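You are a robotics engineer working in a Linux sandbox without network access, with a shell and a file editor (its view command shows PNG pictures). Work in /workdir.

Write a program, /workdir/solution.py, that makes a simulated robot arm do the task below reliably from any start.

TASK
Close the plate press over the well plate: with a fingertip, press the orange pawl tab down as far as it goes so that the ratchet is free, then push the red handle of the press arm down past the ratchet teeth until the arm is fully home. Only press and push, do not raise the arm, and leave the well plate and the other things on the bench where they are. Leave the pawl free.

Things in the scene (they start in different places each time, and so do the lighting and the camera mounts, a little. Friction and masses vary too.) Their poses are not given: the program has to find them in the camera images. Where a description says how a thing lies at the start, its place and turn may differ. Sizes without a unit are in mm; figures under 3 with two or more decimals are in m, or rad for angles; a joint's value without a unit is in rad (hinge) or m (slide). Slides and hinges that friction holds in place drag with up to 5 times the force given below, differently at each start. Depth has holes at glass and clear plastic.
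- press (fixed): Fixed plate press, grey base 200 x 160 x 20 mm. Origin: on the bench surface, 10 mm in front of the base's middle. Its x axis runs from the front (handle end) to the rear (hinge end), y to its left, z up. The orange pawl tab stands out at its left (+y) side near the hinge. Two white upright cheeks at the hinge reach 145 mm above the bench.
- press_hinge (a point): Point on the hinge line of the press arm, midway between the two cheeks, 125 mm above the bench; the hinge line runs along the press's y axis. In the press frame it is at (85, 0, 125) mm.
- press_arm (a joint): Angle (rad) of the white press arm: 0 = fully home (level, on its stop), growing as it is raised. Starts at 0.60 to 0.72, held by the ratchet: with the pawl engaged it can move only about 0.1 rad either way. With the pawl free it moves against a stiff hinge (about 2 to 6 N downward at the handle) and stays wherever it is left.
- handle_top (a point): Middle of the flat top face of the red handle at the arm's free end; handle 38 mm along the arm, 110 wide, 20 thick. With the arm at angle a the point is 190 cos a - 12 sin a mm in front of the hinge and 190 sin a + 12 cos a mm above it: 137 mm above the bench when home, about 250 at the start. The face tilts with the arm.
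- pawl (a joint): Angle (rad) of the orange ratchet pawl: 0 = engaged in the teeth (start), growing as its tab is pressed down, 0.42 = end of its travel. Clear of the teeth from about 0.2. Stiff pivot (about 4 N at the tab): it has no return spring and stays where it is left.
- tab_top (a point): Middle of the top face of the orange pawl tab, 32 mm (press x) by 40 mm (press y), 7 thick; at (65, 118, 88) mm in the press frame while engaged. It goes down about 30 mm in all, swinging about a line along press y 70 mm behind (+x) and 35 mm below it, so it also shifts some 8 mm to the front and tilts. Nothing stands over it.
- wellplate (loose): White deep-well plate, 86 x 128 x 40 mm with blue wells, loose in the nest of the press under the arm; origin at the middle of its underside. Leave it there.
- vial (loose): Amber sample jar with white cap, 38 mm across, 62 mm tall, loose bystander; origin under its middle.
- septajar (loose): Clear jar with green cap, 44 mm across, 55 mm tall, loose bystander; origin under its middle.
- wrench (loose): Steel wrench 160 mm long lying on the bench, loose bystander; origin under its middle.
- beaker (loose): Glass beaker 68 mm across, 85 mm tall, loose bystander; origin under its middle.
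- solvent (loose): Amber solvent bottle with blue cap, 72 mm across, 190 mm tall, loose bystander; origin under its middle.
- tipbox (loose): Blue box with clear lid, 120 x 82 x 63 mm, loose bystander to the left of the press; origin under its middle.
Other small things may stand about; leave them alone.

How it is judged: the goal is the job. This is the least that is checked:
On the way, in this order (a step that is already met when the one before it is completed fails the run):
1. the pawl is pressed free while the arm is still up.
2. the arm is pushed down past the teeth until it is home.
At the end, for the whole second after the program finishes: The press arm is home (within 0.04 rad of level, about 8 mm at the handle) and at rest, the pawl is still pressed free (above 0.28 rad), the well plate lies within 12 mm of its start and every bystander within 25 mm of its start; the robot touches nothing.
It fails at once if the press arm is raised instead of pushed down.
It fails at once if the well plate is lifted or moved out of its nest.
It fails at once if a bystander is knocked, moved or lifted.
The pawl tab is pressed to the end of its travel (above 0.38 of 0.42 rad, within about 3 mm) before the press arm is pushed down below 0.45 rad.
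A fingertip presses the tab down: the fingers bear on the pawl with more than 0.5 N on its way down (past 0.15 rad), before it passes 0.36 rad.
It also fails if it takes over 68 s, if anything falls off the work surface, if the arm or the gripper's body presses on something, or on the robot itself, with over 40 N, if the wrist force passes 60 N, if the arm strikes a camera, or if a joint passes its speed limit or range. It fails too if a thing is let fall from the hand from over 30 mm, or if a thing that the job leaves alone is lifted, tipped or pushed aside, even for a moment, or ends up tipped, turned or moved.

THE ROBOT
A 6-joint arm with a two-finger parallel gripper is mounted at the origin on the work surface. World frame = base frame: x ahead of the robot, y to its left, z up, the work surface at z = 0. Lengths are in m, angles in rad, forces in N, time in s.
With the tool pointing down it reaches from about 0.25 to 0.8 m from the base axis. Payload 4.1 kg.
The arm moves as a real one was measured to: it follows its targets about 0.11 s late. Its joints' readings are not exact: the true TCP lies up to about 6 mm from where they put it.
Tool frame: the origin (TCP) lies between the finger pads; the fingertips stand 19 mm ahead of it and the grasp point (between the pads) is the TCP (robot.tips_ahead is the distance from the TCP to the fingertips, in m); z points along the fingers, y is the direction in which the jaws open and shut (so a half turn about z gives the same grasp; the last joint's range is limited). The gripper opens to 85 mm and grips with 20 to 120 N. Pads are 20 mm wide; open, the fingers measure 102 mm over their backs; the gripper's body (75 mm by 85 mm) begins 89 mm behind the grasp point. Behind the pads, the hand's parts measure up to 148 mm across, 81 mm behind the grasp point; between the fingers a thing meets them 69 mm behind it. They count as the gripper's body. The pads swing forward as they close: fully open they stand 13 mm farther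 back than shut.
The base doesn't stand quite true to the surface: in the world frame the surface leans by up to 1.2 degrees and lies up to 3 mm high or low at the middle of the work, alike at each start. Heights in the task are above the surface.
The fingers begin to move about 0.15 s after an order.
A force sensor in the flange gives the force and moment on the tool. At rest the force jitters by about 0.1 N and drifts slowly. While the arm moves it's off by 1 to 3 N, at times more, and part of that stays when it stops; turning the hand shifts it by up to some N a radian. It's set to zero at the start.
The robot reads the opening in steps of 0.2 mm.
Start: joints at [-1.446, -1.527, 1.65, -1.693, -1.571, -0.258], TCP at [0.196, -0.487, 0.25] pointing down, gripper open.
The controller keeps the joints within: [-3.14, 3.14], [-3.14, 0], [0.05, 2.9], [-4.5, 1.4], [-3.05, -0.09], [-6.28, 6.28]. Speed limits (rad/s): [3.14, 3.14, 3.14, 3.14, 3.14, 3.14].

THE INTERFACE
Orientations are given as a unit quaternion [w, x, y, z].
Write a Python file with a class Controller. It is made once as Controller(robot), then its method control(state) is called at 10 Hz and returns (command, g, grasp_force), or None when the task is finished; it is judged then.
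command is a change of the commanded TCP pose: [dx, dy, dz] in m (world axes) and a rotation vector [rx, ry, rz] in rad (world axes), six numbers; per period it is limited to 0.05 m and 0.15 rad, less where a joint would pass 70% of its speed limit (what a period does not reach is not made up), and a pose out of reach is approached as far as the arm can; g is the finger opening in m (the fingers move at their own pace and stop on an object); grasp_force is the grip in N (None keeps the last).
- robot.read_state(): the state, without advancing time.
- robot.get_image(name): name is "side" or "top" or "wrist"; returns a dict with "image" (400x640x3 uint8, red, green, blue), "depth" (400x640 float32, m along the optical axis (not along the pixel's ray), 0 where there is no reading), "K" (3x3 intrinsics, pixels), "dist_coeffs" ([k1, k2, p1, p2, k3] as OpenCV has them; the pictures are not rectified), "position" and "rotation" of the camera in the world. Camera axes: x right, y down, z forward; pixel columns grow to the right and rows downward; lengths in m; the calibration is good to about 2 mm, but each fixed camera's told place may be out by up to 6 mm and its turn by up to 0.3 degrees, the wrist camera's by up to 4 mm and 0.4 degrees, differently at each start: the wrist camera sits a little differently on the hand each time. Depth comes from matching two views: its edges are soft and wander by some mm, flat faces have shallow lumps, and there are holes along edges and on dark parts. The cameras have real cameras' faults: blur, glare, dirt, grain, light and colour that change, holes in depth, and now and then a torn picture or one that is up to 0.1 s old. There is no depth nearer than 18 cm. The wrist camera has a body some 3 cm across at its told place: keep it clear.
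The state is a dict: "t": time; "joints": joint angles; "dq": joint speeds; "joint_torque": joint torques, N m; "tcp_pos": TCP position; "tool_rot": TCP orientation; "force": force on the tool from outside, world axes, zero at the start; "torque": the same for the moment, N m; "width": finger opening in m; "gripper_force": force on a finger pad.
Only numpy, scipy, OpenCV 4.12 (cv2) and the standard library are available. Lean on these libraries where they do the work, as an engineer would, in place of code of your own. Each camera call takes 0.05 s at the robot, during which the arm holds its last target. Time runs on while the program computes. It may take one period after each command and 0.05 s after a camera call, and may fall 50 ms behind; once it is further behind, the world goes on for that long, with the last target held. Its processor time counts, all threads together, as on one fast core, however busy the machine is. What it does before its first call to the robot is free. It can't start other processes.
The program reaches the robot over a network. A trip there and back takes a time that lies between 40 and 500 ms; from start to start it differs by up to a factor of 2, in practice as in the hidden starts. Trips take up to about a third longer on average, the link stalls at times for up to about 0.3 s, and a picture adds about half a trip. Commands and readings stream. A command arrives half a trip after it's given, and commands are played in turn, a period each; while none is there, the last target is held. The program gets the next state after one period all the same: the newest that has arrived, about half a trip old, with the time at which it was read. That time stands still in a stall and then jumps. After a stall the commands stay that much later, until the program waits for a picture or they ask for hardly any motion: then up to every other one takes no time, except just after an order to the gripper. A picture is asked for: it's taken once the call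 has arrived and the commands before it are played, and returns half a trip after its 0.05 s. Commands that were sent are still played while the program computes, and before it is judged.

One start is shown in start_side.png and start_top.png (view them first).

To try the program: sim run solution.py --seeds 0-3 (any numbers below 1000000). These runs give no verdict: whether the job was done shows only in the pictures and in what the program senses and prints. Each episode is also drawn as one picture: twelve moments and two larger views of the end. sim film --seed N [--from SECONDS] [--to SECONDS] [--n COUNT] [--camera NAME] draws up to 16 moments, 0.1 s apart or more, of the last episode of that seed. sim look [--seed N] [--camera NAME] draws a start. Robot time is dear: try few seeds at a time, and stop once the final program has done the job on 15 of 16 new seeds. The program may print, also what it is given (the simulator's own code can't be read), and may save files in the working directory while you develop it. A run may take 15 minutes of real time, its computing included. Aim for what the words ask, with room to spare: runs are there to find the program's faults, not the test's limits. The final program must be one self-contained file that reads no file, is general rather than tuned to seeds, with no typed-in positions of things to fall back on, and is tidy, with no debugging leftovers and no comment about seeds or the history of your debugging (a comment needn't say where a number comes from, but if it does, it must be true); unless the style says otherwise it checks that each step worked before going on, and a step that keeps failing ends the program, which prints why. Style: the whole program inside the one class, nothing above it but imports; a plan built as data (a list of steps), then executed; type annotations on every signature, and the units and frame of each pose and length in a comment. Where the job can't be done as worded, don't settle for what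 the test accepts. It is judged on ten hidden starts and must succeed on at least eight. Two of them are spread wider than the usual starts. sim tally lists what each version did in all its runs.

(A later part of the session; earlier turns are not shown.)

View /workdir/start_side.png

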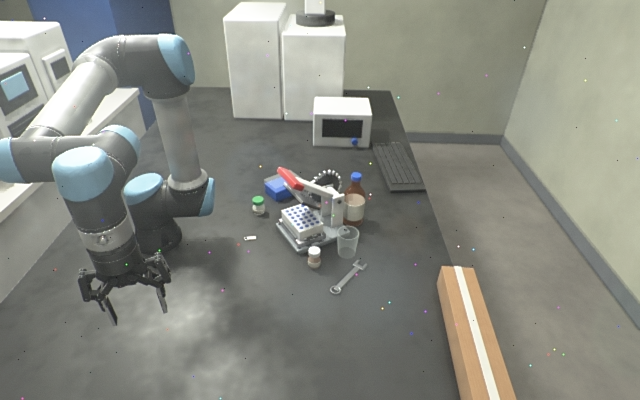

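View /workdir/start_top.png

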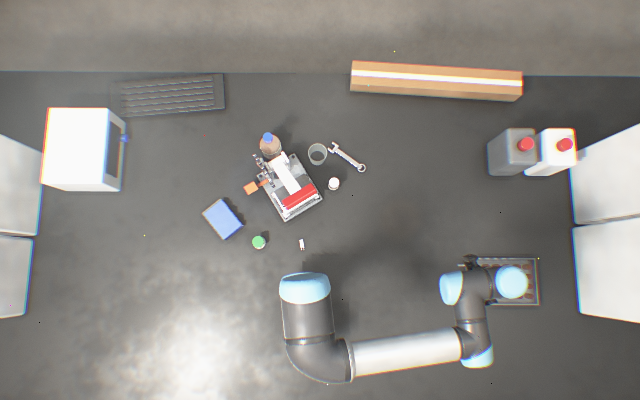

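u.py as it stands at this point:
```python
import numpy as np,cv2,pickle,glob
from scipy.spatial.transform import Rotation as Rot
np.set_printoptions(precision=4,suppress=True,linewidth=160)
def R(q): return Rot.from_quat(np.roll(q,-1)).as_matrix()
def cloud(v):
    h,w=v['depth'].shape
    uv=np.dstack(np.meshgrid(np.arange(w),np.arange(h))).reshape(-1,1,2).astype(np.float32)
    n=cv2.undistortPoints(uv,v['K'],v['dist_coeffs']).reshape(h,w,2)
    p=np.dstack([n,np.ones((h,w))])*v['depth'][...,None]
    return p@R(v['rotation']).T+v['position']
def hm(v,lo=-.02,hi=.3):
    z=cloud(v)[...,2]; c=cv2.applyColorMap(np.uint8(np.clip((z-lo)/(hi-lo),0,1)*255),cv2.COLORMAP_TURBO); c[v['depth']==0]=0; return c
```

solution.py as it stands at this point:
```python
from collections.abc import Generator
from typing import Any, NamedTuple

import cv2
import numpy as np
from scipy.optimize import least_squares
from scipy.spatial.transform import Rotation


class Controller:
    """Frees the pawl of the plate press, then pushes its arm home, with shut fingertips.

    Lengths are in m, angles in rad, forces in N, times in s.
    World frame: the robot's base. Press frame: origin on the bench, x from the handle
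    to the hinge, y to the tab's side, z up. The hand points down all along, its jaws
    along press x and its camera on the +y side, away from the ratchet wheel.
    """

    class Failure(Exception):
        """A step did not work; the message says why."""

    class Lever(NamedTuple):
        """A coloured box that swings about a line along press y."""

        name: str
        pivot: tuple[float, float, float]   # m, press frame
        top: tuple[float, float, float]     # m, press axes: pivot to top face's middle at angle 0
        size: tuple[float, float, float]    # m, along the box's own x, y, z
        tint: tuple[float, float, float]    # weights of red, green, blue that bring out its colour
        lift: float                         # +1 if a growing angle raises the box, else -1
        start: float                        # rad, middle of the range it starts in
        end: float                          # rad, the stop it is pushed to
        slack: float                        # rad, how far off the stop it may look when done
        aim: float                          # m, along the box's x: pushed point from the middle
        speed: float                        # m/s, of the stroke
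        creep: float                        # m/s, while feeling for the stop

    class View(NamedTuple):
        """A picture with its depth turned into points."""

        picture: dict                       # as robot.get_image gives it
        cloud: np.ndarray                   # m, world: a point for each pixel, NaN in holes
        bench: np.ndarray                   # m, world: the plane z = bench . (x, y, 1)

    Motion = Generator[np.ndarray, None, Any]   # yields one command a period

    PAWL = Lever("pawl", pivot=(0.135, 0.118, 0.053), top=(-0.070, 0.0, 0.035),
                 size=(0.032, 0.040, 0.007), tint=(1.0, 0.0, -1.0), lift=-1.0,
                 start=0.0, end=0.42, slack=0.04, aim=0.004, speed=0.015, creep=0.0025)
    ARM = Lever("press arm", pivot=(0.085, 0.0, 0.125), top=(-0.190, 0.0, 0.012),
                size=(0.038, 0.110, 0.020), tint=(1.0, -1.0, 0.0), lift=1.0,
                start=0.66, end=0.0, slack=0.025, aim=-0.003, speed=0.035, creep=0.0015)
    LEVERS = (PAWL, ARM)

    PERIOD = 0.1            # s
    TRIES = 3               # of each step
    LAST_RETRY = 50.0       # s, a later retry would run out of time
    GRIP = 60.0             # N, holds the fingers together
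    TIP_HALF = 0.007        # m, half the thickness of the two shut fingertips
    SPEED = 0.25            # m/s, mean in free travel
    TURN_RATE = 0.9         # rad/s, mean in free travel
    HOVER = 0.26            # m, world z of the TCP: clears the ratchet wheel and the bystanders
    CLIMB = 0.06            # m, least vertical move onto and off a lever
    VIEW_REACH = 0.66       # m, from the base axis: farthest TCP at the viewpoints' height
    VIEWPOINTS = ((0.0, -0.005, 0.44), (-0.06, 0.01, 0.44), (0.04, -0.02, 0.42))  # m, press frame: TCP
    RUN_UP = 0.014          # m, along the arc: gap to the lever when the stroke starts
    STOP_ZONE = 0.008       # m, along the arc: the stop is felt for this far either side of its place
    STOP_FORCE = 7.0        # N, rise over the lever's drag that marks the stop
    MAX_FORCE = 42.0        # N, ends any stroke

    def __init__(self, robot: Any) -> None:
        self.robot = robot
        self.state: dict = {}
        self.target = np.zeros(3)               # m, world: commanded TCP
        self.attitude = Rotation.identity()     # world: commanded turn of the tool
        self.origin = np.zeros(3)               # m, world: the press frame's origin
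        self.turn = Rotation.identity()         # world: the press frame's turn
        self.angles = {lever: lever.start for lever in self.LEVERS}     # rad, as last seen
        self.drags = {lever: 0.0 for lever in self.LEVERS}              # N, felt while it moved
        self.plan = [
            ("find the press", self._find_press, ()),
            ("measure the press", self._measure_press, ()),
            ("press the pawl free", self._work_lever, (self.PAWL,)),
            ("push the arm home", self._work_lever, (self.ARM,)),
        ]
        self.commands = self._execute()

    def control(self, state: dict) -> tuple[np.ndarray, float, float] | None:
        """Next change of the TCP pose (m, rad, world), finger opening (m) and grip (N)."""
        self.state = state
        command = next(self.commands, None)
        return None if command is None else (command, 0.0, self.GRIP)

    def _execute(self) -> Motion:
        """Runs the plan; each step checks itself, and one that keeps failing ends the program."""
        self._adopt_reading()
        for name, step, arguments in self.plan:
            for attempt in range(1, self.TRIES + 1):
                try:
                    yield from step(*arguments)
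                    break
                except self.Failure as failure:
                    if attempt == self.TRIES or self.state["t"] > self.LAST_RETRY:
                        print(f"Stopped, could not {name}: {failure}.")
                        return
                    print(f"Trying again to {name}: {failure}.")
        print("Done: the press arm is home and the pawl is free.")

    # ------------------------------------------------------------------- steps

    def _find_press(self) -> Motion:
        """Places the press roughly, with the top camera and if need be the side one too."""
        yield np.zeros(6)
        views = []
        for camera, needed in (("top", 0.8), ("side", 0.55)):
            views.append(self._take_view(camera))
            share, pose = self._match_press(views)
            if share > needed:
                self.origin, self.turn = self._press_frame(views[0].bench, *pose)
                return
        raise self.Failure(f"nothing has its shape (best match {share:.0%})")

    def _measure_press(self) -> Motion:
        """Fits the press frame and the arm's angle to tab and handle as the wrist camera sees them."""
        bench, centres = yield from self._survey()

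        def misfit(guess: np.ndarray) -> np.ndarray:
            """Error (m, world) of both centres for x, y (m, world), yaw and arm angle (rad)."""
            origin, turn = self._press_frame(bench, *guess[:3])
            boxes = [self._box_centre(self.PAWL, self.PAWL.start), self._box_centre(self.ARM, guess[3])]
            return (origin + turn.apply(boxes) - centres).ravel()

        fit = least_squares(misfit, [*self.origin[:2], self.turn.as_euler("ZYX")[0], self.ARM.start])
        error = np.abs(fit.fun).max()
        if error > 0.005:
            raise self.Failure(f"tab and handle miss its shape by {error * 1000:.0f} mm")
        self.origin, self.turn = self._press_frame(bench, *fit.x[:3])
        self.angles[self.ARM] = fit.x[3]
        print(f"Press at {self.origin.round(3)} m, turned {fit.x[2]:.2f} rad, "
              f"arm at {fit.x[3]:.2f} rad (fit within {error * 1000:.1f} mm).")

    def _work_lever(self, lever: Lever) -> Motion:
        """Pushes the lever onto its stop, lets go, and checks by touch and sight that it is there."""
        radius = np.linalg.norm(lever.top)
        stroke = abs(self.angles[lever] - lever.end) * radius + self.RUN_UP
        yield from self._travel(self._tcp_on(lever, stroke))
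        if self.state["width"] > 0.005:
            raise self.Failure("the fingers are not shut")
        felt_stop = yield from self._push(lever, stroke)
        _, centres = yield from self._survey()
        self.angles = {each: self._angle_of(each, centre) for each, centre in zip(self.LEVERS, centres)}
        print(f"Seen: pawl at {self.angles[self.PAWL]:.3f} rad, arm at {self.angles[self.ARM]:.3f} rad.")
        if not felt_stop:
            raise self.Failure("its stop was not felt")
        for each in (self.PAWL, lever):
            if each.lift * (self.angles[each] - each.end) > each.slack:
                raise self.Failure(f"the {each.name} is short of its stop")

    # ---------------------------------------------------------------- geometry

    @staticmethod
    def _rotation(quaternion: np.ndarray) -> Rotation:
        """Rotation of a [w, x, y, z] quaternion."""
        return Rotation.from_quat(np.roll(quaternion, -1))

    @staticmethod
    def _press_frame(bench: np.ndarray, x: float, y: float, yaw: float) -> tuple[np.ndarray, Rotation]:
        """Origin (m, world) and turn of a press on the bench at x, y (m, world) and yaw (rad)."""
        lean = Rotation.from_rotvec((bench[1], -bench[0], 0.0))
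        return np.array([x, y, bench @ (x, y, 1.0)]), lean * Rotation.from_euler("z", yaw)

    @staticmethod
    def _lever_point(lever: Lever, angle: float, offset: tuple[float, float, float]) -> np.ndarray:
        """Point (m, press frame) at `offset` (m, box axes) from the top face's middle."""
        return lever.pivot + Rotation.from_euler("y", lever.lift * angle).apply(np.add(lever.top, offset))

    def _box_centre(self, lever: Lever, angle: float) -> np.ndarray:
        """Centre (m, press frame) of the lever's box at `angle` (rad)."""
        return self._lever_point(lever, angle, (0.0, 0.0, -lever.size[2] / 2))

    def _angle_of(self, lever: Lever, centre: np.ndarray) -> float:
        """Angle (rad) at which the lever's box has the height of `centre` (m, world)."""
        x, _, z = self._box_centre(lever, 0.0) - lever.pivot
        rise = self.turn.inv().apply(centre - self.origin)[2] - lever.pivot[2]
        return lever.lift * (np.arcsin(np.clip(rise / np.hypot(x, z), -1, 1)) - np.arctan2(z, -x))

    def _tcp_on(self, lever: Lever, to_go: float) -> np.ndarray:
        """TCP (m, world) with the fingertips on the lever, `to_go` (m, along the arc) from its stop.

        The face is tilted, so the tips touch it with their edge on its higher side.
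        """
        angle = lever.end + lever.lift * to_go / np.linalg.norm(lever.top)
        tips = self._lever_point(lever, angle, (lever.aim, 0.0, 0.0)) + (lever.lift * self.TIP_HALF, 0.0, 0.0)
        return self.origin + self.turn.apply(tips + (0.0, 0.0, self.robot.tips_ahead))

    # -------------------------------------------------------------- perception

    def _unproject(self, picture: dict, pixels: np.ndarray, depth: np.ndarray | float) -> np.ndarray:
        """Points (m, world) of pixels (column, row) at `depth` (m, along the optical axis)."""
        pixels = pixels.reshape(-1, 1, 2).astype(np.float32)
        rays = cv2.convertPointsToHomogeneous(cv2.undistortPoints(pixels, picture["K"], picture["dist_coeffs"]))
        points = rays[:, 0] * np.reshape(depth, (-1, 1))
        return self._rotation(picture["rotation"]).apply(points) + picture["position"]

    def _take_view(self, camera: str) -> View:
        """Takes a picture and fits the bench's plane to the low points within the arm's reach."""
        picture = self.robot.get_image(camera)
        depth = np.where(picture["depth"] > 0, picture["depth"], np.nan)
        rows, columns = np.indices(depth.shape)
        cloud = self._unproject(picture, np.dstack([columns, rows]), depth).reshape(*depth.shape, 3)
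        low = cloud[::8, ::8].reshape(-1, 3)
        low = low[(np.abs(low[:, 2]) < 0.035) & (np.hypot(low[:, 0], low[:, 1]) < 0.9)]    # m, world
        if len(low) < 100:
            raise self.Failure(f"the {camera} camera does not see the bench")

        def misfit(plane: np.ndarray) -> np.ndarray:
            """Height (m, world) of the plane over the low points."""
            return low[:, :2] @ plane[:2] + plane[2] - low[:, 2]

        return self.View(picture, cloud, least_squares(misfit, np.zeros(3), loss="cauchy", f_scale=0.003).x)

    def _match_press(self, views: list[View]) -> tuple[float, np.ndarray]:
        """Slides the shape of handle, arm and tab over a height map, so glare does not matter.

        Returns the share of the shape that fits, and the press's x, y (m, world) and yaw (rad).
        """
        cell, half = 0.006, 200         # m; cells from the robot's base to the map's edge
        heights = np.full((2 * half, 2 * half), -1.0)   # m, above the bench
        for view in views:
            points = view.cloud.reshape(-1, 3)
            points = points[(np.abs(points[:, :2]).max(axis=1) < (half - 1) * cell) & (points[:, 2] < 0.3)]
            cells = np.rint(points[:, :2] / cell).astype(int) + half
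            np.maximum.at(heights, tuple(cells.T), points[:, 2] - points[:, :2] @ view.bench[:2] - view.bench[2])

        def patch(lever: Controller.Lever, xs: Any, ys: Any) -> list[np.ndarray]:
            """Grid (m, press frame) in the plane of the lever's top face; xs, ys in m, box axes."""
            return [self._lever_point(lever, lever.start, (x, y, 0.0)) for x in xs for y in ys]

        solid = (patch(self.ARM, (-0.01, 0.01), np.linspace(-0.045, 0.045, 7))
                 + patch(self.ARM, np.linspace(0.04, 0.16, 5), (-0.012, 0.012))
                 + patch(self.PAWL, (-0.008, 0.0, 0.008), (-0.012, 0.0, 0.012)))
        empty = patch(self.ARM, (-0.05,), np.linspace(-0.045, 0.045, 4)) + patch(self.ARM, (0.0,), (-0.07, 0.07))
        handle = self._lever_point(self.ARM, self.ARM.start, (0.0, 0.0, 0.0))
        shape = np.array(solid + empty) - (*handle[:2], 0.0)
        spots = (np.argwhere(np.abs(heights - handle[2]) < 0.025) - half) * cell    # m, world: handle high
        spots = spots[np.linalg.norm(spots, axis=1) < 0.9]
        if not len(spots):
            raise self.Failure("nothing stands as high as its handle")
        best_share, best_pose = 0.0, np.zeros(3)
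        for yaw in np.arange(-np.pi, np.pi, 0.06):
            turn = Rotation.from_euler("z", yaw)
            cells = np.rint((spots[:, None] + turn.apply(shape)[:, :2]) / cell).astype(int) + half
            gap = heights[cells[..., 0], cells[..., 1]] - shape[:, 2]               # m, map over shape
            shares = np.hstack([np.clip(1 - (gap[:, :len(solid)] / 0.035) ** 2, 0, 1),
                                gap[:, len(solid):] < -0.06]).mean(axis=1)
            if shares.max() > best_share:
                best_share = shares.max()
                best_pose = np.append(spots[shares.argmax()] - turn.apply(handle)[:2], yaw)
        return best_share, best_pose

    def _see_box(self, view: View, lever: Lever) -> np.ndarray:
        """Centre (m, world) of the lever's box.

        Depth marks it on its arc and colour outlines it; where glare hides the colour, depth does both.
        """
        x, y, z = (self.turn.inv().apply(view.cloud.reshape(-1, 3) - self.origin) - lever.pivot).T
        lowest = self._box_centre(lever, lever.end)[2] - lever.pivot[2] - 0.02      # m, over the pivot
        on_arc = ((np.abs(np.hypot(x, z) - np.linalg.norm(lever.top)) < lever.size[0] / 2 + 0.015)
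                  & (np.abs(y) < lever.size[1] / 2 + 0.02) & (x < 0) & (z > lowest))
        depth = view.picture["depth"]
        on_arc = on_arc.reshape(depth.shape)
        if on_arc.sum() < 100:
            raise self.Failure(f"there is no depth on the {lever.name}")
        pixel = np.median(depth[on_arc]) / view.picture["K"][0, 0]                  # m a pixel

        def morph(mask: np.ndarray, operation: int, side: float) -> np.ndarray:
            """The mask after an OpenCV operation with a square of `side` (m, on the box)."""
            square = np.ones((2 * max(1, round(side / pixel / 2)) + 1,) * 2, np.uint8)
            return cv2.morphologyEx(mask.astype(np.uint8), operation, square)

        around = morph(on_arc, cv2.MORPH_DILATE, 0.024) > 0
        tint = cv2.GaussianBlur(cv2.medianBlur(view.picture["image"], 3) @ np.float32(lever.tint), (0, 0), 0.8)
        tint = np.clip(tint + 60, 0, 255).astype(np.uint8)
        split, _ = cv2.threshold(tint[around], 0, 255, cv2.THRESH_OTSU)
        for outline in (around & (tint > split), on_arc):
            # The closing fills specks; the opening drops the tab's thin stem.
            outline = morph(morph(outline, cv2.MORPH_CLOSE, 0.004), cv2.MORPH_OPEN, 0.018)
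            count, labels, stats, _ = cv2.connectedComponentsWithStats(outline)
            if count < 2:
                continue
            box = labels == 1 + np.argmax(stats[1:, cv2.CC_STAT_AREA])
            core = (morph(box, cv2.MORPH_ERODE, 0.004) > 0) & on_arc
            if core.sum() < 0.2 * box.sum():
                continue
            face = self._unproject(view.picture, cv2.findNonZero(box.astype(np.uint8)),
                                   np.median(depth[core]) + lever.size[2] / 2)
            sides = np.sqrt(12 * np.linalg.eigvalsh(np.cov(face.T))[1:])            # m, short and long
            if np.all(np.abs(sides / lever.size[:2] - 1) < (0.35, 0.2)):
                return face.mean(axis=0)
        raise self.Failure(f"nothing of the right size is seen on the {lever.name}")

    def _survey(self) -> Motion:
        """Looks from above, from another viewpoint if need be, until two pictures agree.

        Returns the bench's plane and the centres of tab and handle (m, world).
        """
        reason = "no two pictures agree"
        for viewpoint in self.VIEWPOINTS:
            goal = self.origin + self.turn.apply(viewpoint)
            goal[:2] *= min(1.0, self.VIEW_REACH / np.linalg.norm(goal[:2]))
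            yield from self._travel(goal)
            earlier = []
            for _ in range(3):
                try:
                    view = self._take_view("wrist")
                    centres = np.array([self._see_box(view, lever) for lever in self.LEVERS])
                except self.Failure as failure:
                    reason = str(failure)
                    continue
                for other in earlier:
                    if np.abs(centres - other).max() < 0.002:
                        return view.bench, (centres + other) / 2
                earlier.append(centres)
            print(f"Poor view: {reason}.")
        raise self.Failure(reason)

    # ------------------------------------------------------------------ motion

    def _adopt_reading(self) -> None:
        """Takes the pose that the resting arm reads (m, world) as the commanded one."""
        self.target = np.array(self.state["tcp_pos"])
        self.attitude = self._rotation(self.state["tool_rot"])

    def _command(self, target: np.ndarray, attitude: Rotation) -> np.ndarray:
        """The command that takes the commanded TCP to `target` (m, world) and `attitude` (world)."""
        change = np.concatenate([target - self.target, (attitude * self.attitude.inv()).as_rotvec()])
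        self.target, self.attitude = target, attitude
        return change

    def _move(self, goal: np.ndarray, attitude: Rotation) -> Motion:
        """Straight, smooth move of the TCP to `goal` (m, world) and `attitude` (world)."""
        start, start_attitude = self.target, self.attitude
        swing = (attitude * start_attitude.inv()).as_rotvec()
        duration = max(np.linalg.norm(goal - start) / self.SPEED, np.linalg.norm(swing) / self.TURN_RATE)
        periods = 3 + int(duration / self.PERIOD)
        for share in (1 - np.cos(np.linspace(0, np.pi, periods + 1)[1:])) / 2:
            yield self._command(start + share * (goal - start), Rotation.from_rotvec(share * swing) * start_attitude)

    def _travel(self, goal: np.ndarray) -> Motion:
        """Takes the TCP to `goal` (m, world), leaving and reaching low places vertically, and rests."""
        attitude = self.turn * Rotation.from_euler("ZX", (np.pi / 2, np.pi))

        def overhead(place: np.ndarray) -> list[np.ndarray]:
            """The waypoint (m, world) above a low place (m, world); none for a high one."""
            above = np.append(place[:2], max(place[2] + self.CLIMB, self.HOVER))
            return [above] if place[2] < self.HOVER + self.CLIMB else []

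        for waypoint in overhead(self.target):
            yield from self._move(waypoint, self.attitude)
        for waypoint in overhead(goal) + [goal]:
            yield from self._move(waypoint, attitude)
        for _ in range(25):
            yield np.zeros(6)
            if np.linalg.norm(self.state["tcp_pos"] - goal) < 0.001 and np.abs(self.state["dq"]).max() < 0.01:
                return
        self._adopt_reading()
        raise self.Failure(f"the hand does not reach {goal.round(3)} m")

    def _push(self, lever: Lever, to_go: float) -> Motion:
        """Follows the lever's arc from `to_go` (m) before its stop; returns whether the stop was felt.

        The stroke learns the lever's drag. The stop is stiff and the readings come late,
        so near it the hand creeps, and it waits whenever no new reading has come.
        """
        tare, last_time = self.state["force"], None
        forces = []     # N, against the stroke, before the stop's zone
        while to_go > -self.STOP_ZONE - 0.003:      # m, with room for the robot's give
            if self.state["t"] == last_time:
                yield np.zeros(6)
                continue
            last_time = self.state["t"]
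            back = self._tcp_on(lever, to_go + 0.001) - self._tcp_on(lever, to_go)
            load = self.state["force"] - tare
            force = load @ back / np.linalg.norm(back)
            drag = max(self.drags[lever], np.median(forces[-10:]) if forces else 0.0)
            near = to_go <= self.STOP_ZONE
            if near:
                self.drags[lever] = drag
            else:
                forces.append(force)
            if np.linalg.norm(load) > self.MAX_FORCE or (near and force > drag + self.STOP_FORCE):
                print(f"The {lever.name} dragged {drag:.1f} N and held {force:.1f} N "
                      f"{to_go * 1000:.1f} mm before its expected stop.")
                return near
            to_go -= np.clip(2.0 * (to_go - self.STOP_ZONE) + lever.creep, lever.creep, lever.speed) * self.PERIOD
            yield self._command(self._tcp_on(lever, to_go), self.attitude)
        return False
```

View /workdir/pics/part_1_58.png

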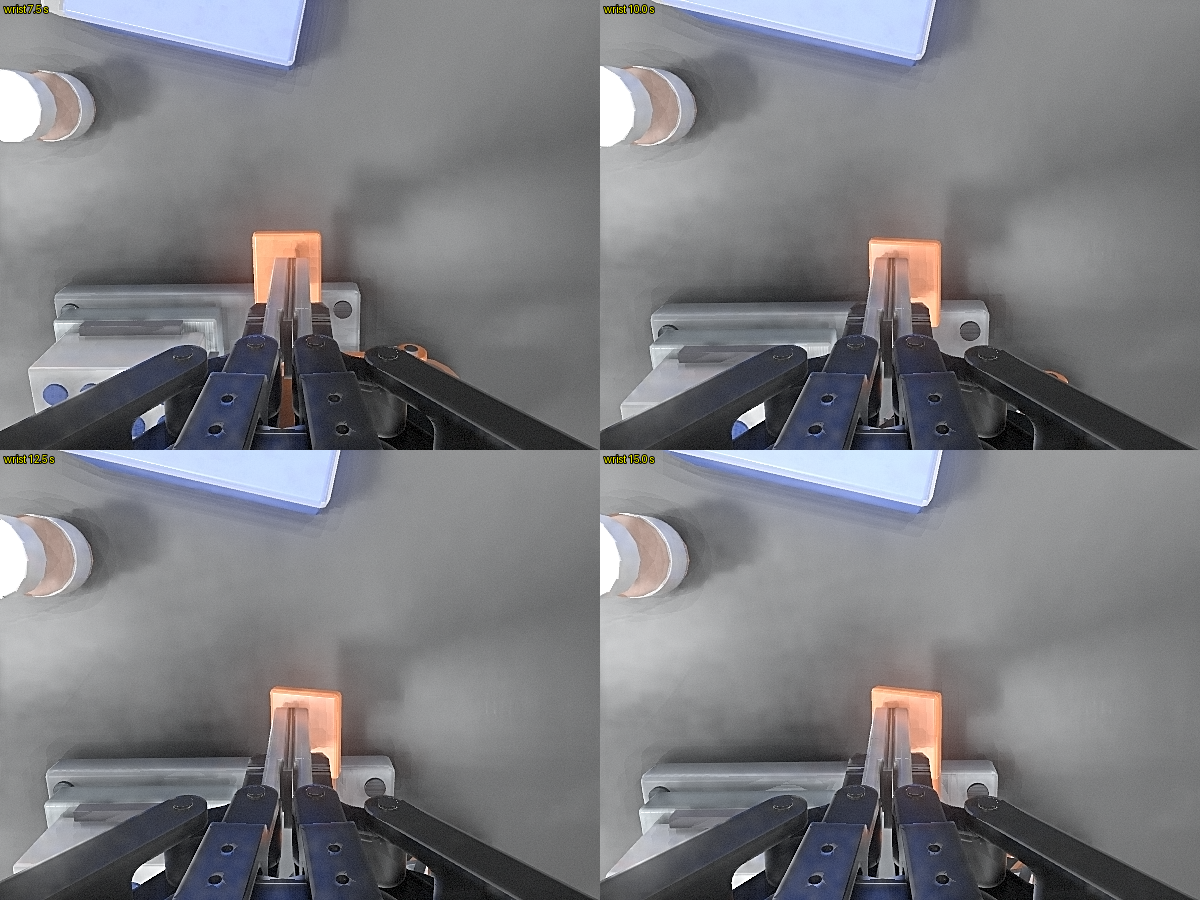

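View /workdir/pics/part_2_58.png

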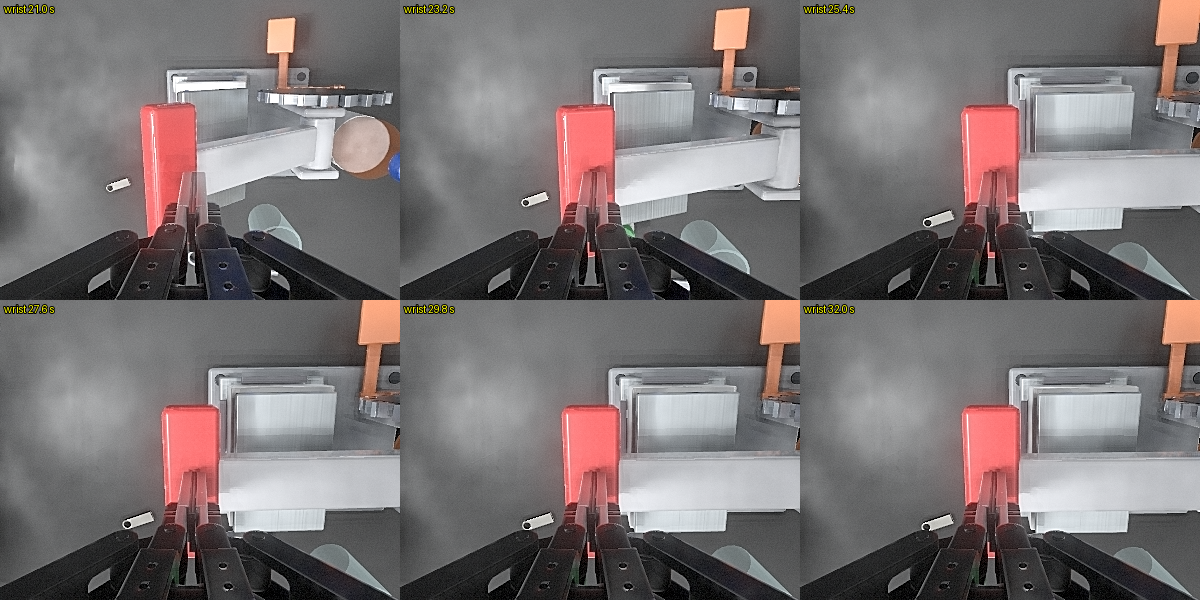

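```bash
cd /workdir; python3 - <<'E'
s=open('solution.py').read()
s=s.replace('aim=0.004','aim=0.006')
s=s.replace('''    STOP_ZONE = 0.008       # m, along the arc: the stop is felt for this far either side of its place
''','''    STOP_ZONE = 0.008       # m, along the arc: the creep starts this far before the expected stop
    OVERRUN = 0.014         # m, along the arc: it gives up this far past the expected stop
''')
s=s.replace('''-self.STOP_ZONE - 0.003:      # m, with room for the robot's give''','-self.OVERRUN:')
s=s.replace('''f"{to_go * 1000:.1f} mm before its expected stop.")''','''f"at {-to_go * 1000:+.1f} mm from its expected stop.")''')
s=s.replace('def patch(lever: Controller.Lever, xs: Any, ys: Any)','def patch(lever: Controller.Lever, xs: Collection[float], ys: Collection[float])')
s=s.replace('import Generator','import Collection, Generator')
open('solution.py','w').write(s)
E
sim run solution.py --seeds 1000-1007
```

```text
seed 1000: ran (35.44 s)
  peaks (forces smoothed over 0.04 s; joint_speed as a share of its limit): {'wrist_N': 28.48, 'joint_speed': 0.35}
  printed:
    Press at [ 0.549  0.03  -0.004] m, turned 0.06 rad, arm at 0.63 rad (fit within 0.2 mm).
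    The pawl dragged 13.6 N and held 21.3 N at +4.8 mm from its expected stop.
    Seen: pawl at 0.420 rad, arm at 0.625 rad.
    The press arm dragged 3.6 N and held 12.6 N at +0.8 mm from its expected stop.
    Seen: pawl at 0.417 rad, arm at 0.001 rad.
    Done: the press arm is home and the pawl is free.
seed 1001: ran (35.11 s)
  peaks (forces smoothed over 0.04 s; joint_speed as a share of its limit): {'wrist_N': 25.57, 'joint_speed': 0.33}
  printed:
    Press at [ 0.531 -0.183 -0.004] m, turned 0.34 rad, arm at 0.61 rad (fit within 0.6 mm).
    The pawl dragged 11.3 N and held 18.8 N at +2.6 mm from its expected stop.
    Seen: pawl at 0.422 rad, arm at 0.608 rad.
    The press arm dragged 3.9 N and held 15.3 N at +1.4 mm from its expected stop.
    Seen: pawl at 0.423 rad, arm at -0.003 rad.
    Done: the press arm is home and the pawl is free.
seed 1002: ran (38.12 s)
  peaks (forces smoothed over 0.04 s; joint_speed as a share of its limit): {'wrist_N': 28.94, 'joint_speed': 0.37}
  printed:
    Press at [ 0.587 -0.08  -0.002] m, turned 0.21 rad, arm at 0.65 rad (fit within 0.4 mm).
    The pawl dragged 14.3 N and held 21.6 N at +6.8 mm from its expected stop.
    Seen: pawl at 0.419 rad, arm at 0.648 rad.
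    The press arm dragged 4.2 N and held 12.5 N at +4.4 mm from its expected stop.
    Seen: pawl at 0.418 rad, arm at 0.000 rad.
    Done: the press arm is home and the pawl is free.
seed 1003: ran (32.48 s, 0.05 s of it while the program computed)
  peaks (forces smoothed over 0.04 s; joint_speed as a share of its limit): {'wrist_N': 25.47, 'joint_speed': 0.32}
  printed:
    Press at [ 0.482 -0.047 -0.006] m, turned 0.28 rad, arm at 0.67 rad (fit within 0.1 mm).
    The pawl dragged 13.3 N and held 21.1 N at +1.1 mm from its expected stop.
    Seen: pawl at 0.423 rad, arm at 0.671 rad.
    The press arm dragged 4.0 N and held 11.1 N at -1.0 mm from its expected stop.
    Seen: pawl at 0.421 rad, arm at 0.002 rad.
    Done: the press arm is home and the pawl is free.
seed 1004: ran (36.93 s)
  peaks (forces smoothed over 0.04 s; joint_speed as a share of its limit): {'wrist_N': 28.85, 'joint_speed': 0.36}
  printed:
    Press at [ 0.552 -0.162 -0.003] m, turned -0.11 rad, arm at 0.67 rad (fit within 0.1 mm).
    The pawl dragged 13.6 N and held 22.5 N at +6.1 mm from its expected stop.
    Seen: pawl at 0.419 rad, arm at 0.675 rad.
    The press arm dragged 4.4 N and held 13.2 N at +3.1 mm from its expected stop.
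    Seen: pawl at 0.419 rad, arm at 0.002 rad.
    Done: the press arm is home and the pawl is free.
seed 1005: ran (37.77 s, 0.05 s of it while the program computed)
  peaks (forces smoothed over 0.04 s; joint_speed as a share of its limit): {'wrist_N': 23.3, 'joint_speed': 0.65}
  printed:
    Press at [ 0.533  0.145 -0.002] m, turned 0.44 rad, arm at 0.65 rad (fit within 1.1 mm).
    The pawl dragged 11.0 N and held 18.0 N at +5.3 mm from its expected stop.
    Seen: pawl at 0.432 rad, arm at 0.648 rad.
    The press arm dragged 3.7 N and held 11.9 N at +2.8 mm from its expected stop.
    Seen: pawl at 0.430 rad, arm at 0.002 rad.
    Done: the press arm is home and the pawl is free.
seed 1006: ran (31.57 s)
  peaks (forces smoothed over 0.04 s; joint_speed as a share of its limit): {'wrist_N': 24.43, 'joint_speed': 0.31}
  printed:
    Press at [ 0.497 -0.038 -0.007] m, turned -0.58 rad, arm at 0.66 rad (fit within 0.4 mm).
    The pawl dragged 13.7 N and held 23.0 N at +1.6 mm from its expected stop.
    Seen: pawl at 0.428 rad, arm at 0.662 rad.
    The press arm dragged 3.3 N and held 12.2 N at -1.4 mm from its expected stop.
    Seen: pawl at 0.426 rad, arm at 0.000 rad.
    Done: the press arm is home and the pawl is free.
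seed 1007: ran (35.4 s, 0.05 s of it while the program computed)
  peaks (forces smoothed over 0.04 s; joint_speed as a share of its limit): {'wrist_N': 20.78, 'joint_speed': 0.33}
  printed:
    Press at [ 0.518 -0.025 -0.004] m, turned -0.26 rad, arm at 0.71 rad (fit within 1.1 mm).
    The pawl dragged 9.7 N and held 16.9 N at +4.1 mm from its expected stop.
    Seen: pawl at 0.427 rad, arm at 0.706 rad.
    The press arm dragged 4.1 N and held 13.2 N at +1.2 mm from its expected stop.
    Seen: pawl at 0.427 rad, arm at -0.001 rad.
    Done: the press arm is home and the pawl is free.
seed 1000 drawn, picture: /workdir/pics/film_18_1000.png
seed 1001 drawn, picture: /workdir/pics/film_18_1001.png
seed 1002 drawn, picture: /workdir/pics/film_18_1002.png
seed 1003 drawn, picture: /workdir/pics/film_18_1003.png
seed 1004 drawn, picture: /workdir/pics/film_18_1004.png
seed 1005 drawn, picture: /workdir/pics/film_18_1005.png
seed 1006 drawn, picture: /workdir/pics/film_18_1006.png
seed 1007 drawn, picture: /workdir/pics/film_18_1007.png
8 run
```

View /workdir/pics/film_18_1005.png

```bash
cd /workdir; python3 - <<'E'
s=open('solution.py').read()
s=s.replace('''        swing = (attitude * start_attitude.inv()).as_rotvec()
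''','''        swing = (attitude * start_attitude.inv()).as_rotvec()
        base_turn = np.arctan2(goal[1], goal[0]) - np.arctan2(start[1], start[0])
        if abs(swing[2] - base_turn) > np.pi:       # the other way round is shorter for the last joint
            swing *= 1 - 2 * np.pi / np.linalg.norm(swing)
''')
s=s.replace('''            if np.linalg.norm(self.state["tcp_pos"] - goal) < 0.001 and np.abs(self.state["dq"]).max() < 0.01:
''','''            if (np.linalg.norm(self.state["tcp_pos"] - goal) < 0.001
                    and self._rotation(self.state["tool_rot"]).approx_equal(attitude, atol=0.01)
                    and np.abs(self.state["dq"]).max() < 0.01):
''')
open('solution.py','w').write(s)
E
sim run solution.py --seeds 1005
```

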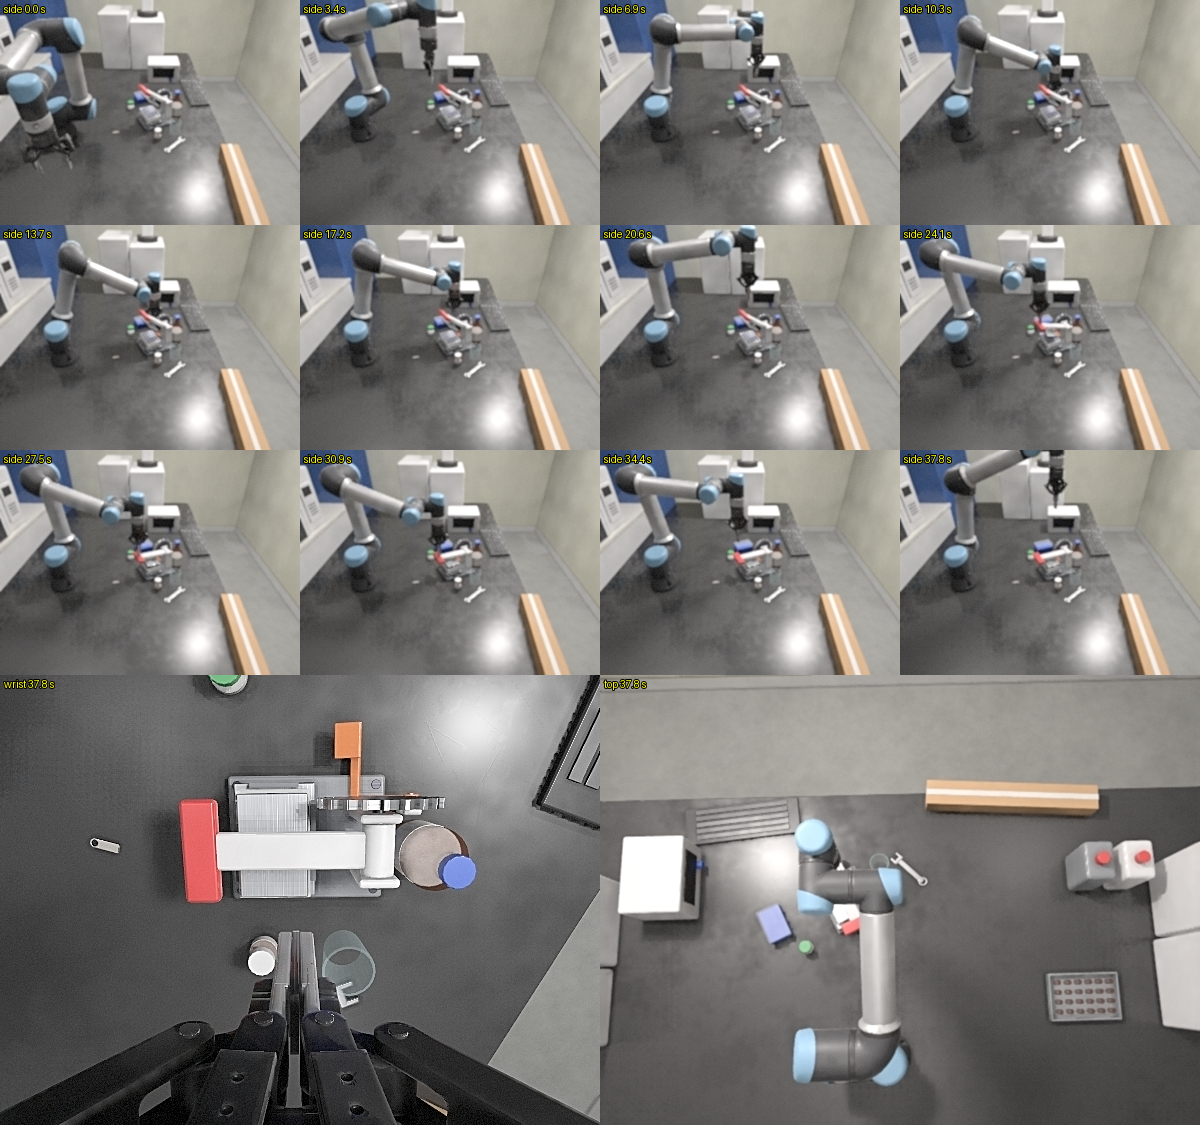

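```text
seed 1005: ran (37.85 s)
  peaks (forces smoothed over 0.04 s; joint_speed as a share of its limit): {'wrist_N': 24.25, 'joint_speed': 0.35}
  printed:
    Press at [ 0.533  0.145 -0.002] m, turned 0.44 rad, arm at 0.65 rad (fit within 0.7 mm).
    The pawl dragged 11.4 N and held 19.2 N at +5.6 mm from its expected stop.
    Seen: pawl at 0.429 rad, arm at 0.649 rad.
    The press arm dragged 3.9 N and held 12.5 N at +2.8 mm from its expected stop.
    Seen: pawl at 0.427 rad, arm at 0.002 rad.
    Done: the press arm is home and the pawl is free.
seed 1005 drawn, picture: /workdir/pics/film_19_1005.png
1 run
```

```bash
cd /workdir; sim run solution.py --seeds 2000-2007 > f1.txt; grep -v drawn f1.txt | sed 's/(forces smoothed.*limit)//'
```

```text
seed 2000: ran (36.99 s)
  peaks : {'wrist_N': 28.93, 'joint_speed': 0.32}
  printed:
    Press at [ 0.48   0.079 -0.002] m, turned 0.41 rad, arm at 0.64 rad (fit within 0.6 mm).
    The pawl dragged 11.5 N and held 19.8 N at +5.8 mm from its expected stop.
    Seen: pawl at 0.427 rad, arm at 0.633 rad.
    The press arm dragged 3.6 N and held 13.0 N at +2.4 mm from its expected stop.
    Seen: pawl at 0.422 rad, arm at -0.001 rad.
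    Done: the press arm is home and the pawl is free.
seed 2001: ran (37.02 s)
  peaks : {'wrist_N': 28.54, 'joint_speed': 0.34}
  printed:
    Press at [ 0.561 -0.095 -0.004] m, turned 0.40 rad, arm at 0.61 rad (fit within 0.9 mm).
    The pawl dragged 13.6 N and held 22.5 N at +5.8 mm from its expected stop.
    Seen: pawl at 0.427 rad, arm at 0.608 rad.
    The press arm dragged 3.1 N and held 12.7 N at +2.2 mm from its expected stop.
    Seen: pawl at 0.429 rad, arm at -0.001 rad.
    Done: the press arm is home and the pawl is free.
seed 2002: ran (34.86 s)
  peaks : {'wrist_N': 22.49, 'joint_speed': 0.33}
  printed:
    Press at [ 0.529  0.063 -0.005] m, turned -0.35 rad, arm at 0.64 rad (fit within 0.3 mm).
    The pawl dragged 10.9 N and held 18.1 N at +3.6 mm from its expected stop.
    Seen: pawl at 0.422 rad, arm at 0.642 rad.
    The press arm dragged 3.5 N and held 11.9 N at +1.0 mm from its expected stop.
    Seen: pawl at 0.422 rad, arm at 0.001 rad.
    Done: the press arm is home and the pawl is free.
seed 2003: ran (32.35 s)
  peaks : {'wrist_N': 17.0, 'joint_speed': 0.33}
  printed:
    Press at [ 0.493  0.151 -0.007] m, turned 0.08 rad, arm at 0.70 rad (fit within 0.4 mm).
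    The pawl dragged 5.1 N and held 14.0 N at +0.1 mm from its expected stop.
    Seen: pawl at 0.416 rad, arm at 0.702 rad.
    The press arm dragged 3.9 N and held 12.0 N at -1.9 mm from its expected stop.
    Seen: pawl at 0.417 rad, arm at 0.004 rad.
    Done: the press arm is home and the pawl is free.
seed 2004: ran (33.78 s)
  peaks : {'wrist_N': 25.39, 'joint_speed': 0.34}
  printed:
    Press at [ 0.54   0.03  -0.006] m, turned 0.45 rad, arm at 0.61 rad (fit within 0.4 mm).
    The pawl dragged 12.8 N and held 21.3 N at +3.6 mm from its expected stop.
    Seen: pawl at 0.425 rad, arm at 0.614 rad.
    The press arm dragged 4.2 N and held 12.3 N at -0.1 mm from its expected stop.
    Seen: pawl at 0.424 rad, arm at -0.002 rad.
    Done: the press arm is home and the pawl is free.
seed 2005: ran (33.58 s)
  peaks : {'wrist_N': 30.74, 'joint_speed': 0.33}
  printed:
    Press at [ 0.516 -0.095 -0.005] m, turned 0.03 rad, arm at 0.62 rad (fit within 0.1 mm).
    The pawl dragged 14.5 N and held 23.2 N at +2.1 mm from its expected stop.
    Seen: pawl at 0.421 rad, arm at 0.619 rad.
    The press arm dragged 3.8 N and held 13.1 N at -0.2 mm from its expected stop.
    Seen: pawl at 0.418 rad, arm at 0.000 rad.
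    Done: the press arm is home and the pawl is free.
seed 2006: ran (34.96 s)
  peaks : {'wrist_N': 25.31, 'joint_speed': 0.35}
  printed:
    Press at [ 0.562 -0.01  -0.005] m, turned 0.26 rad, arm at 0.64 rad (fit within 0.4 mm).
    The pawl dragged 12.8 N and held 21.2 N at +4.8 mm from its expected stop.
    Seen: pawl at 0.426 rad, arm at 0.638 rad.
    The press arm dragged 3.8 N and held 11.3 N at +1.0 mm from its expected stop.
    Seen: pawl at 0.424 rad, arm at 0.001 rad.
    Done: the press arm is home and the pawl is free.
seed 2007: ran (32.68 s)
  peaks : {'wrist_N': 26.85, 'joint_speed': 0.32}
  printed:
    Press at [ 0.489 -0.1   -0.005] m, turned 0.27 rad, arm at 0.63 rad (fit within 0.4 mm).
    The pawl dragged 12.4 N and held 22.5 N at +1.1 mm from its expected stop.
    Seen: pawl at 0.417 rad, arm at 0.632 rad.
    The press arm dragged 3.8 N and held 11.2 N at -0.3 mm from its expected stop.
    Seen: pawl at 0.419 rad, arm at -0.003 rad.
    Done: the press arm is home and the pawl is free.
8 run
```

```bash
cd /workdir; sim run solution.py --seeds 2008-2015 > f2.txt; grep -v drawn f2.txt | sed 's/(forces smoothed.*limit)//'; python3 -c "
from u import *
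F=[l.split()[-1] for f in('f1.txt','f2.txt') for l in open(f) if 'drawn' in l]
I=[]
for f in F:
  m=cv2.imread(f);a=m[55:185,90:230];b=m[505:635,990:1130]
  I.append(cv2.resize(cv2.hconcat([a,b]),None,fx=1.75,fy=1.75,interpolation=cv2.INTER_CUBIC))
cv2.imwrite('z.png',cv2.vconcat([cv2.hconcat(I[i:i+4]) for i in range(0,16,4)]))"; sim film --seed 2009 --from 24 --to 34 --n 4 --camera side; sim tally
```

View /workdir/z.png

```text
seed 2008: ran (38.85 s)
  peaks : {'wrist_N': 29.39, 'joint_speed': 0.33}
  printed:
    Press at [ 0.485  0.094 -0.   ] m, turned 0.08 rad, arm at 0.68 rad (fit within 0.7 mm).
    The pawl dragged 12.3 N and held 20.6 N at +6.8 mm from its expected stop.
    Seen: pawl at 0.424 rad, arm at 0.681 rad.
    The press arm dragged 4.5 N and held 12.6 N at +3.5 mm from its expected stop.
    Seen: pawl at 0.432 rad, arm at -0.001 rad.
    Done: the press arm is home and the pawl is free.
seed 2009: ran (33.24 s)
  peaks : {'wrist_N': 18.54, 'joint_speed': 0.35}
  printed:
    Press at [ 0.557  0.037 -0.005] m, turned -0.02 rad, arm at 0.71 rad (fit within 0.3 mm).
    The pawl dragged 5.1 N and held 13.7 N at +1.3 mm from its expected stop.
    Seen: pawl at 0.423 rad, arm at 0.713 rad.
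    The press arm dragged 3.9 N and held 12.1 N at +0.3 mm from its expected stop.
    Seen: pawl at 0.421 rad, arm at 0.002 rad.
    Done: the press arm is home and the pawl is free.
seed 2010: ran (34.28 s, 0.05 s of it while the program computed)
  peaks : {'wrist_N': 15.65, 'joint_speed': 0.32}
  printed:
    Press at [ 0.484  0.066 -0.004] m, turned 0.34 rad, arm at 0.69 rad (fit within 0.3 mm).
    The pawl dragged 3.0 N and held 10.5 N at +2.8 mm from its expected stop.
    Seen: pawl at 0.418 rad, arm at 0.688 rad.
    The press arm dragged 3.9 N and held 11.9 N at +0.6 mm from its expected stop.
    Seen: pawl at 0.417 rad, arm at 0.002 rad.
    Done: the press arm is home and the pawl is free.
seed 2011: ran (34.88 s)
  peaks : {'wrist_N': 28.51, 'joint_speed': 0.35}
  printed:
    Press at [ 0.543 -0.164 -0.005] m, turned -0.26 rad, arm at 0.71 rad (fit within 0.6 mm).
    The pawl dragged 12.6 N and held 21.3 N at +3.6 mm from its expected stop.
    Seen: pawl at 0.421 rad, arm at 0.705 rad.
    The press arm dragged 4.0 N and held 12.2 N at +0.9 mm from its expected stop.
    Seen: pawl at 0.426 rad, arm at -0.001 rad.
    Done: the press arm is home and the pawl is free.
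seed 2012: ran (38.57 s)
  peaks : {'wrist_N': 28.86, 'joint_speed': 0.36}
  printed:
    Press at [ 0.517 -0.222 -0.002] m, turned -0.57 rad, arm at 0.68 rad (fit within 0.6 mm).
    The pawl dragged 13.4 N and held 21.6 N at +8.6 mm from its expected stop.
    Seen: pawl at 0.421 rad, arm at 0.673 rad.
    The press arm dragged 3.9 N and held 11.3 N at +4.8 mm from its expected stop.
    Seen: pawl at 0.422 rad, arm at 0.001 rad.
    Done: the press arm is home and the pawl is free.
seed 2013: ran (35.1 s)
  peaks : {'wrist_N': 27.61, 'joint_speed': 0.33}
  printed:
    Press at [ 0.529 -0.076 -0.004] m, turned 0.32 rad, arm at 0.66 rad (fit within 0.3 mm).
    The pawl dragged 9.9 N and held 18.6 N at +3.8 mm from its expected stop.
    Seen: pawl at 0.431 rad, arm at 0.661 rad.
    The press arm dragged 3.8 N and held 12.3 N at +0.9 mm from its expected stop.
    Seen: pawl at 0.429 rad, arm at -0.000 rad.
    Done: the press arm is home and the pawl is free.
seed 2014: ran (29.35 s)
  peaks : {'wrist_N': 23.43, 'joint_speed': 0.39}
  printed:
    Press at [ 0.579  0.127 -0.009] m, turned 0.38 rad, arm at 0.65 rad (fit within 0.3 mm).
    The pawl dragged 12.8 N and held 21.0 N at -2.4 mm from its expected stop.
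    Seen: pawl at 0.422 rad, arm at 0.649 rad.
    The press arm dragged 3.9 N and held 10.9 N at -4.2 mm from its expected stop.
    Seen: pawl at 0.418 rad, arm at 0.002 rad.
    Done: the press arm is home and the pawl is free.
seed 2015: ran (36.27 s)
  peaks : {'wrist_N': 24.16, 'joint_speed': 0.32}
  printed:
    Press at [ 0.481 -0.04  -0.003] m, turned 0.26 rad, arm at 0.70 rad (fit within 0.5 mm).
    The pawl dragged 8.5 N and held 17.2 N at +5.1 mm from its expected stop.
    Seen: pawl at 0.427 rad, arm at 0.698 rad.
    The press arm dragged 3.7 N and held 12.6 N at +2.0 mm from its expected stop.
    Seen: pawl at 0.425 rad, arm at 0.001 rad.
    Done: the press arm is home and the pawl is free.
8 run
picture: /workdir/pics/part_3_2009.png
version 1, probe.py: 1 runs, on seeds 0; peak wrist force 0 N, highest fall 0 mm, largest shift of a thing to be left alone 0 mm
version 2, probe.py: 4 runs, on seeds 1-2,4-5; peak wrist force 1 N, highest fall 0 mm, largest shift of a thing to be left alone 0 mm
version 3, dev.py: 1 runs, on seeds 11; peak wrist force 31 N, highest fall 0 mm, largest shift of a thing to be left alone 0 mm
version 4, dev.py: 4 runs, on seeds 42,48,58,63; peak wrist force 28 N, highest fall 0 mm, largest shift of a thing to be left alone 0 mm
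version 5, solution.py: 8 runs, on seeds 1000-1007; peak wrist force 29 N, highest fall 0 mm, largest shift of a thing to be left alone 0 mm
version 6, solution.py as it stands: 17 runs, on seeds 1005,2000-2015; peak wrist force 31 N, highest fall 0 mm, largest shift of a thing to be left alone 0 mm
```

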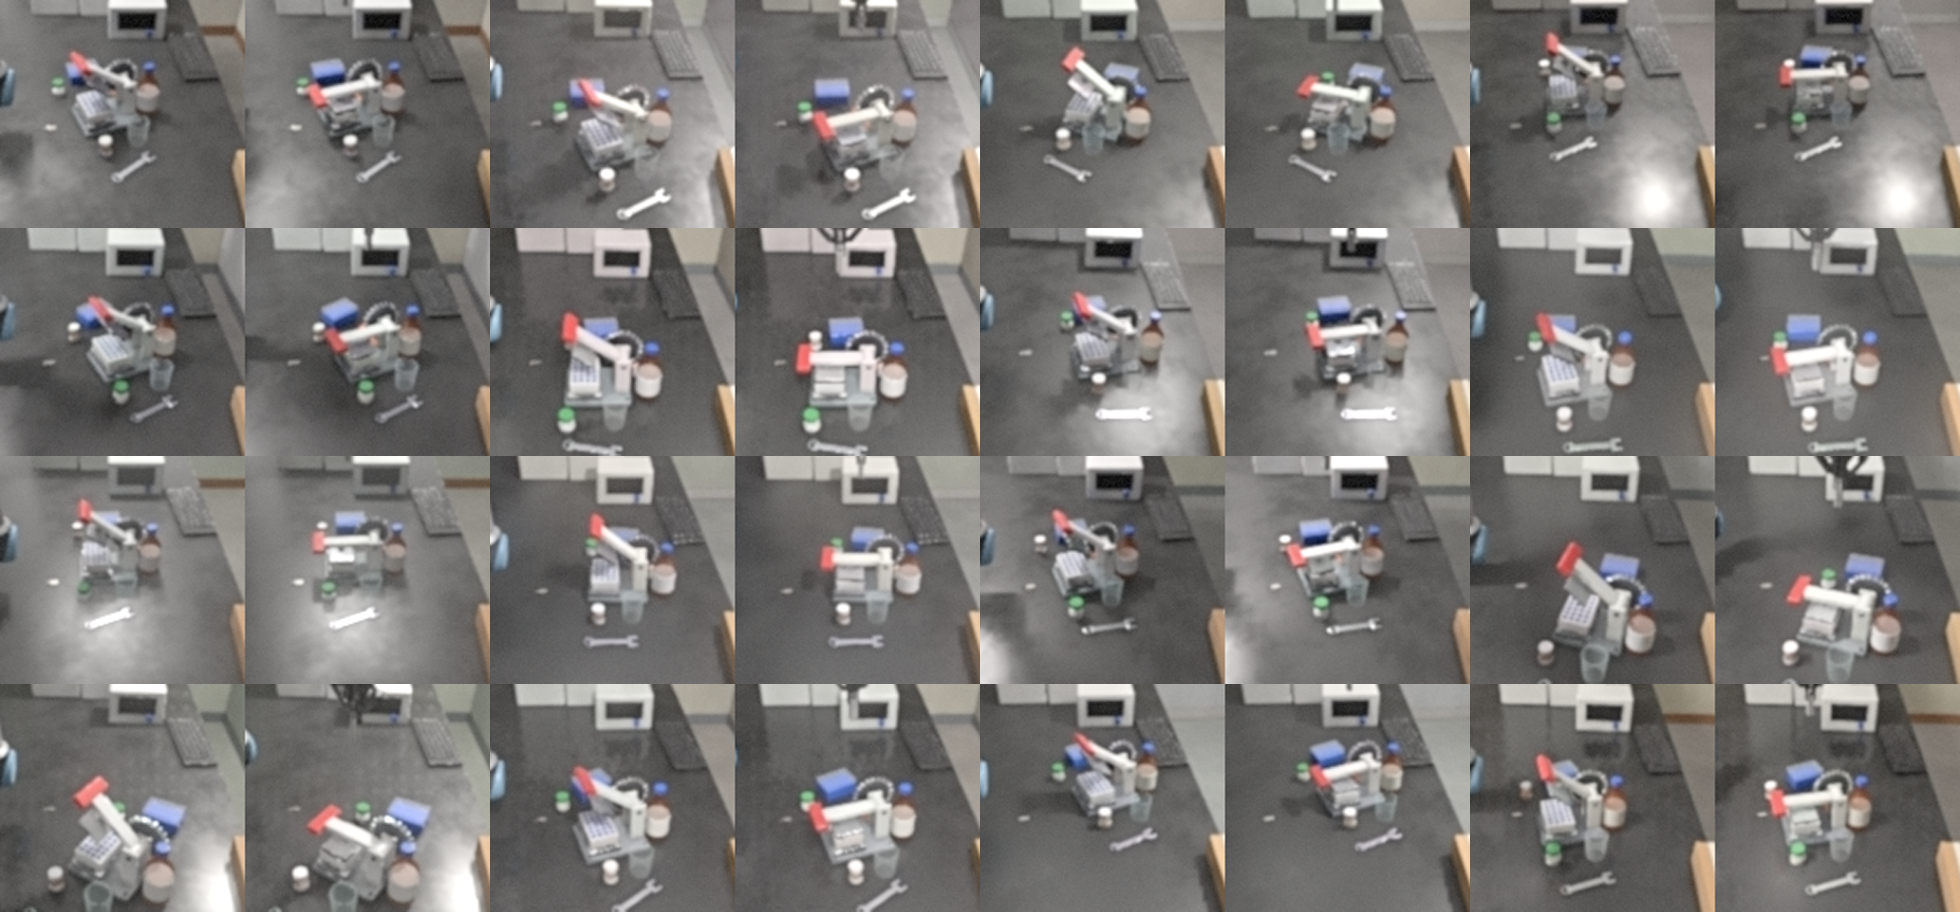

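```bash
cd /workdir; rm -rf data dev.py hook.py probe.py t.py tr.py u.py z.png o.txt f1.txt f2.txt looks.txt __pycache__; python3 -B -c "
import ast
t=ast.parse(open('solution.py').read())
print([type(n).__name__ for n in t.body])
print([f.name for f in ast.walk(t) if isinstance(f,ast.FunctionDef) and (f.returns is None or any(a.annotation is None and a.arg!='self' for a in f.args.args))])"; grep -niE 'seed|debug|pickle|open\(' solution.py; wc -l solution.py; ls
```

```text
['ImportFrom', 'ImportFrom', 'Import', 'Import', 'ImportFrom', 'ImportFrom', 'ClassDef']
[]
403 solution.py
pics
solution.py
start_side.png
start_top.png
```

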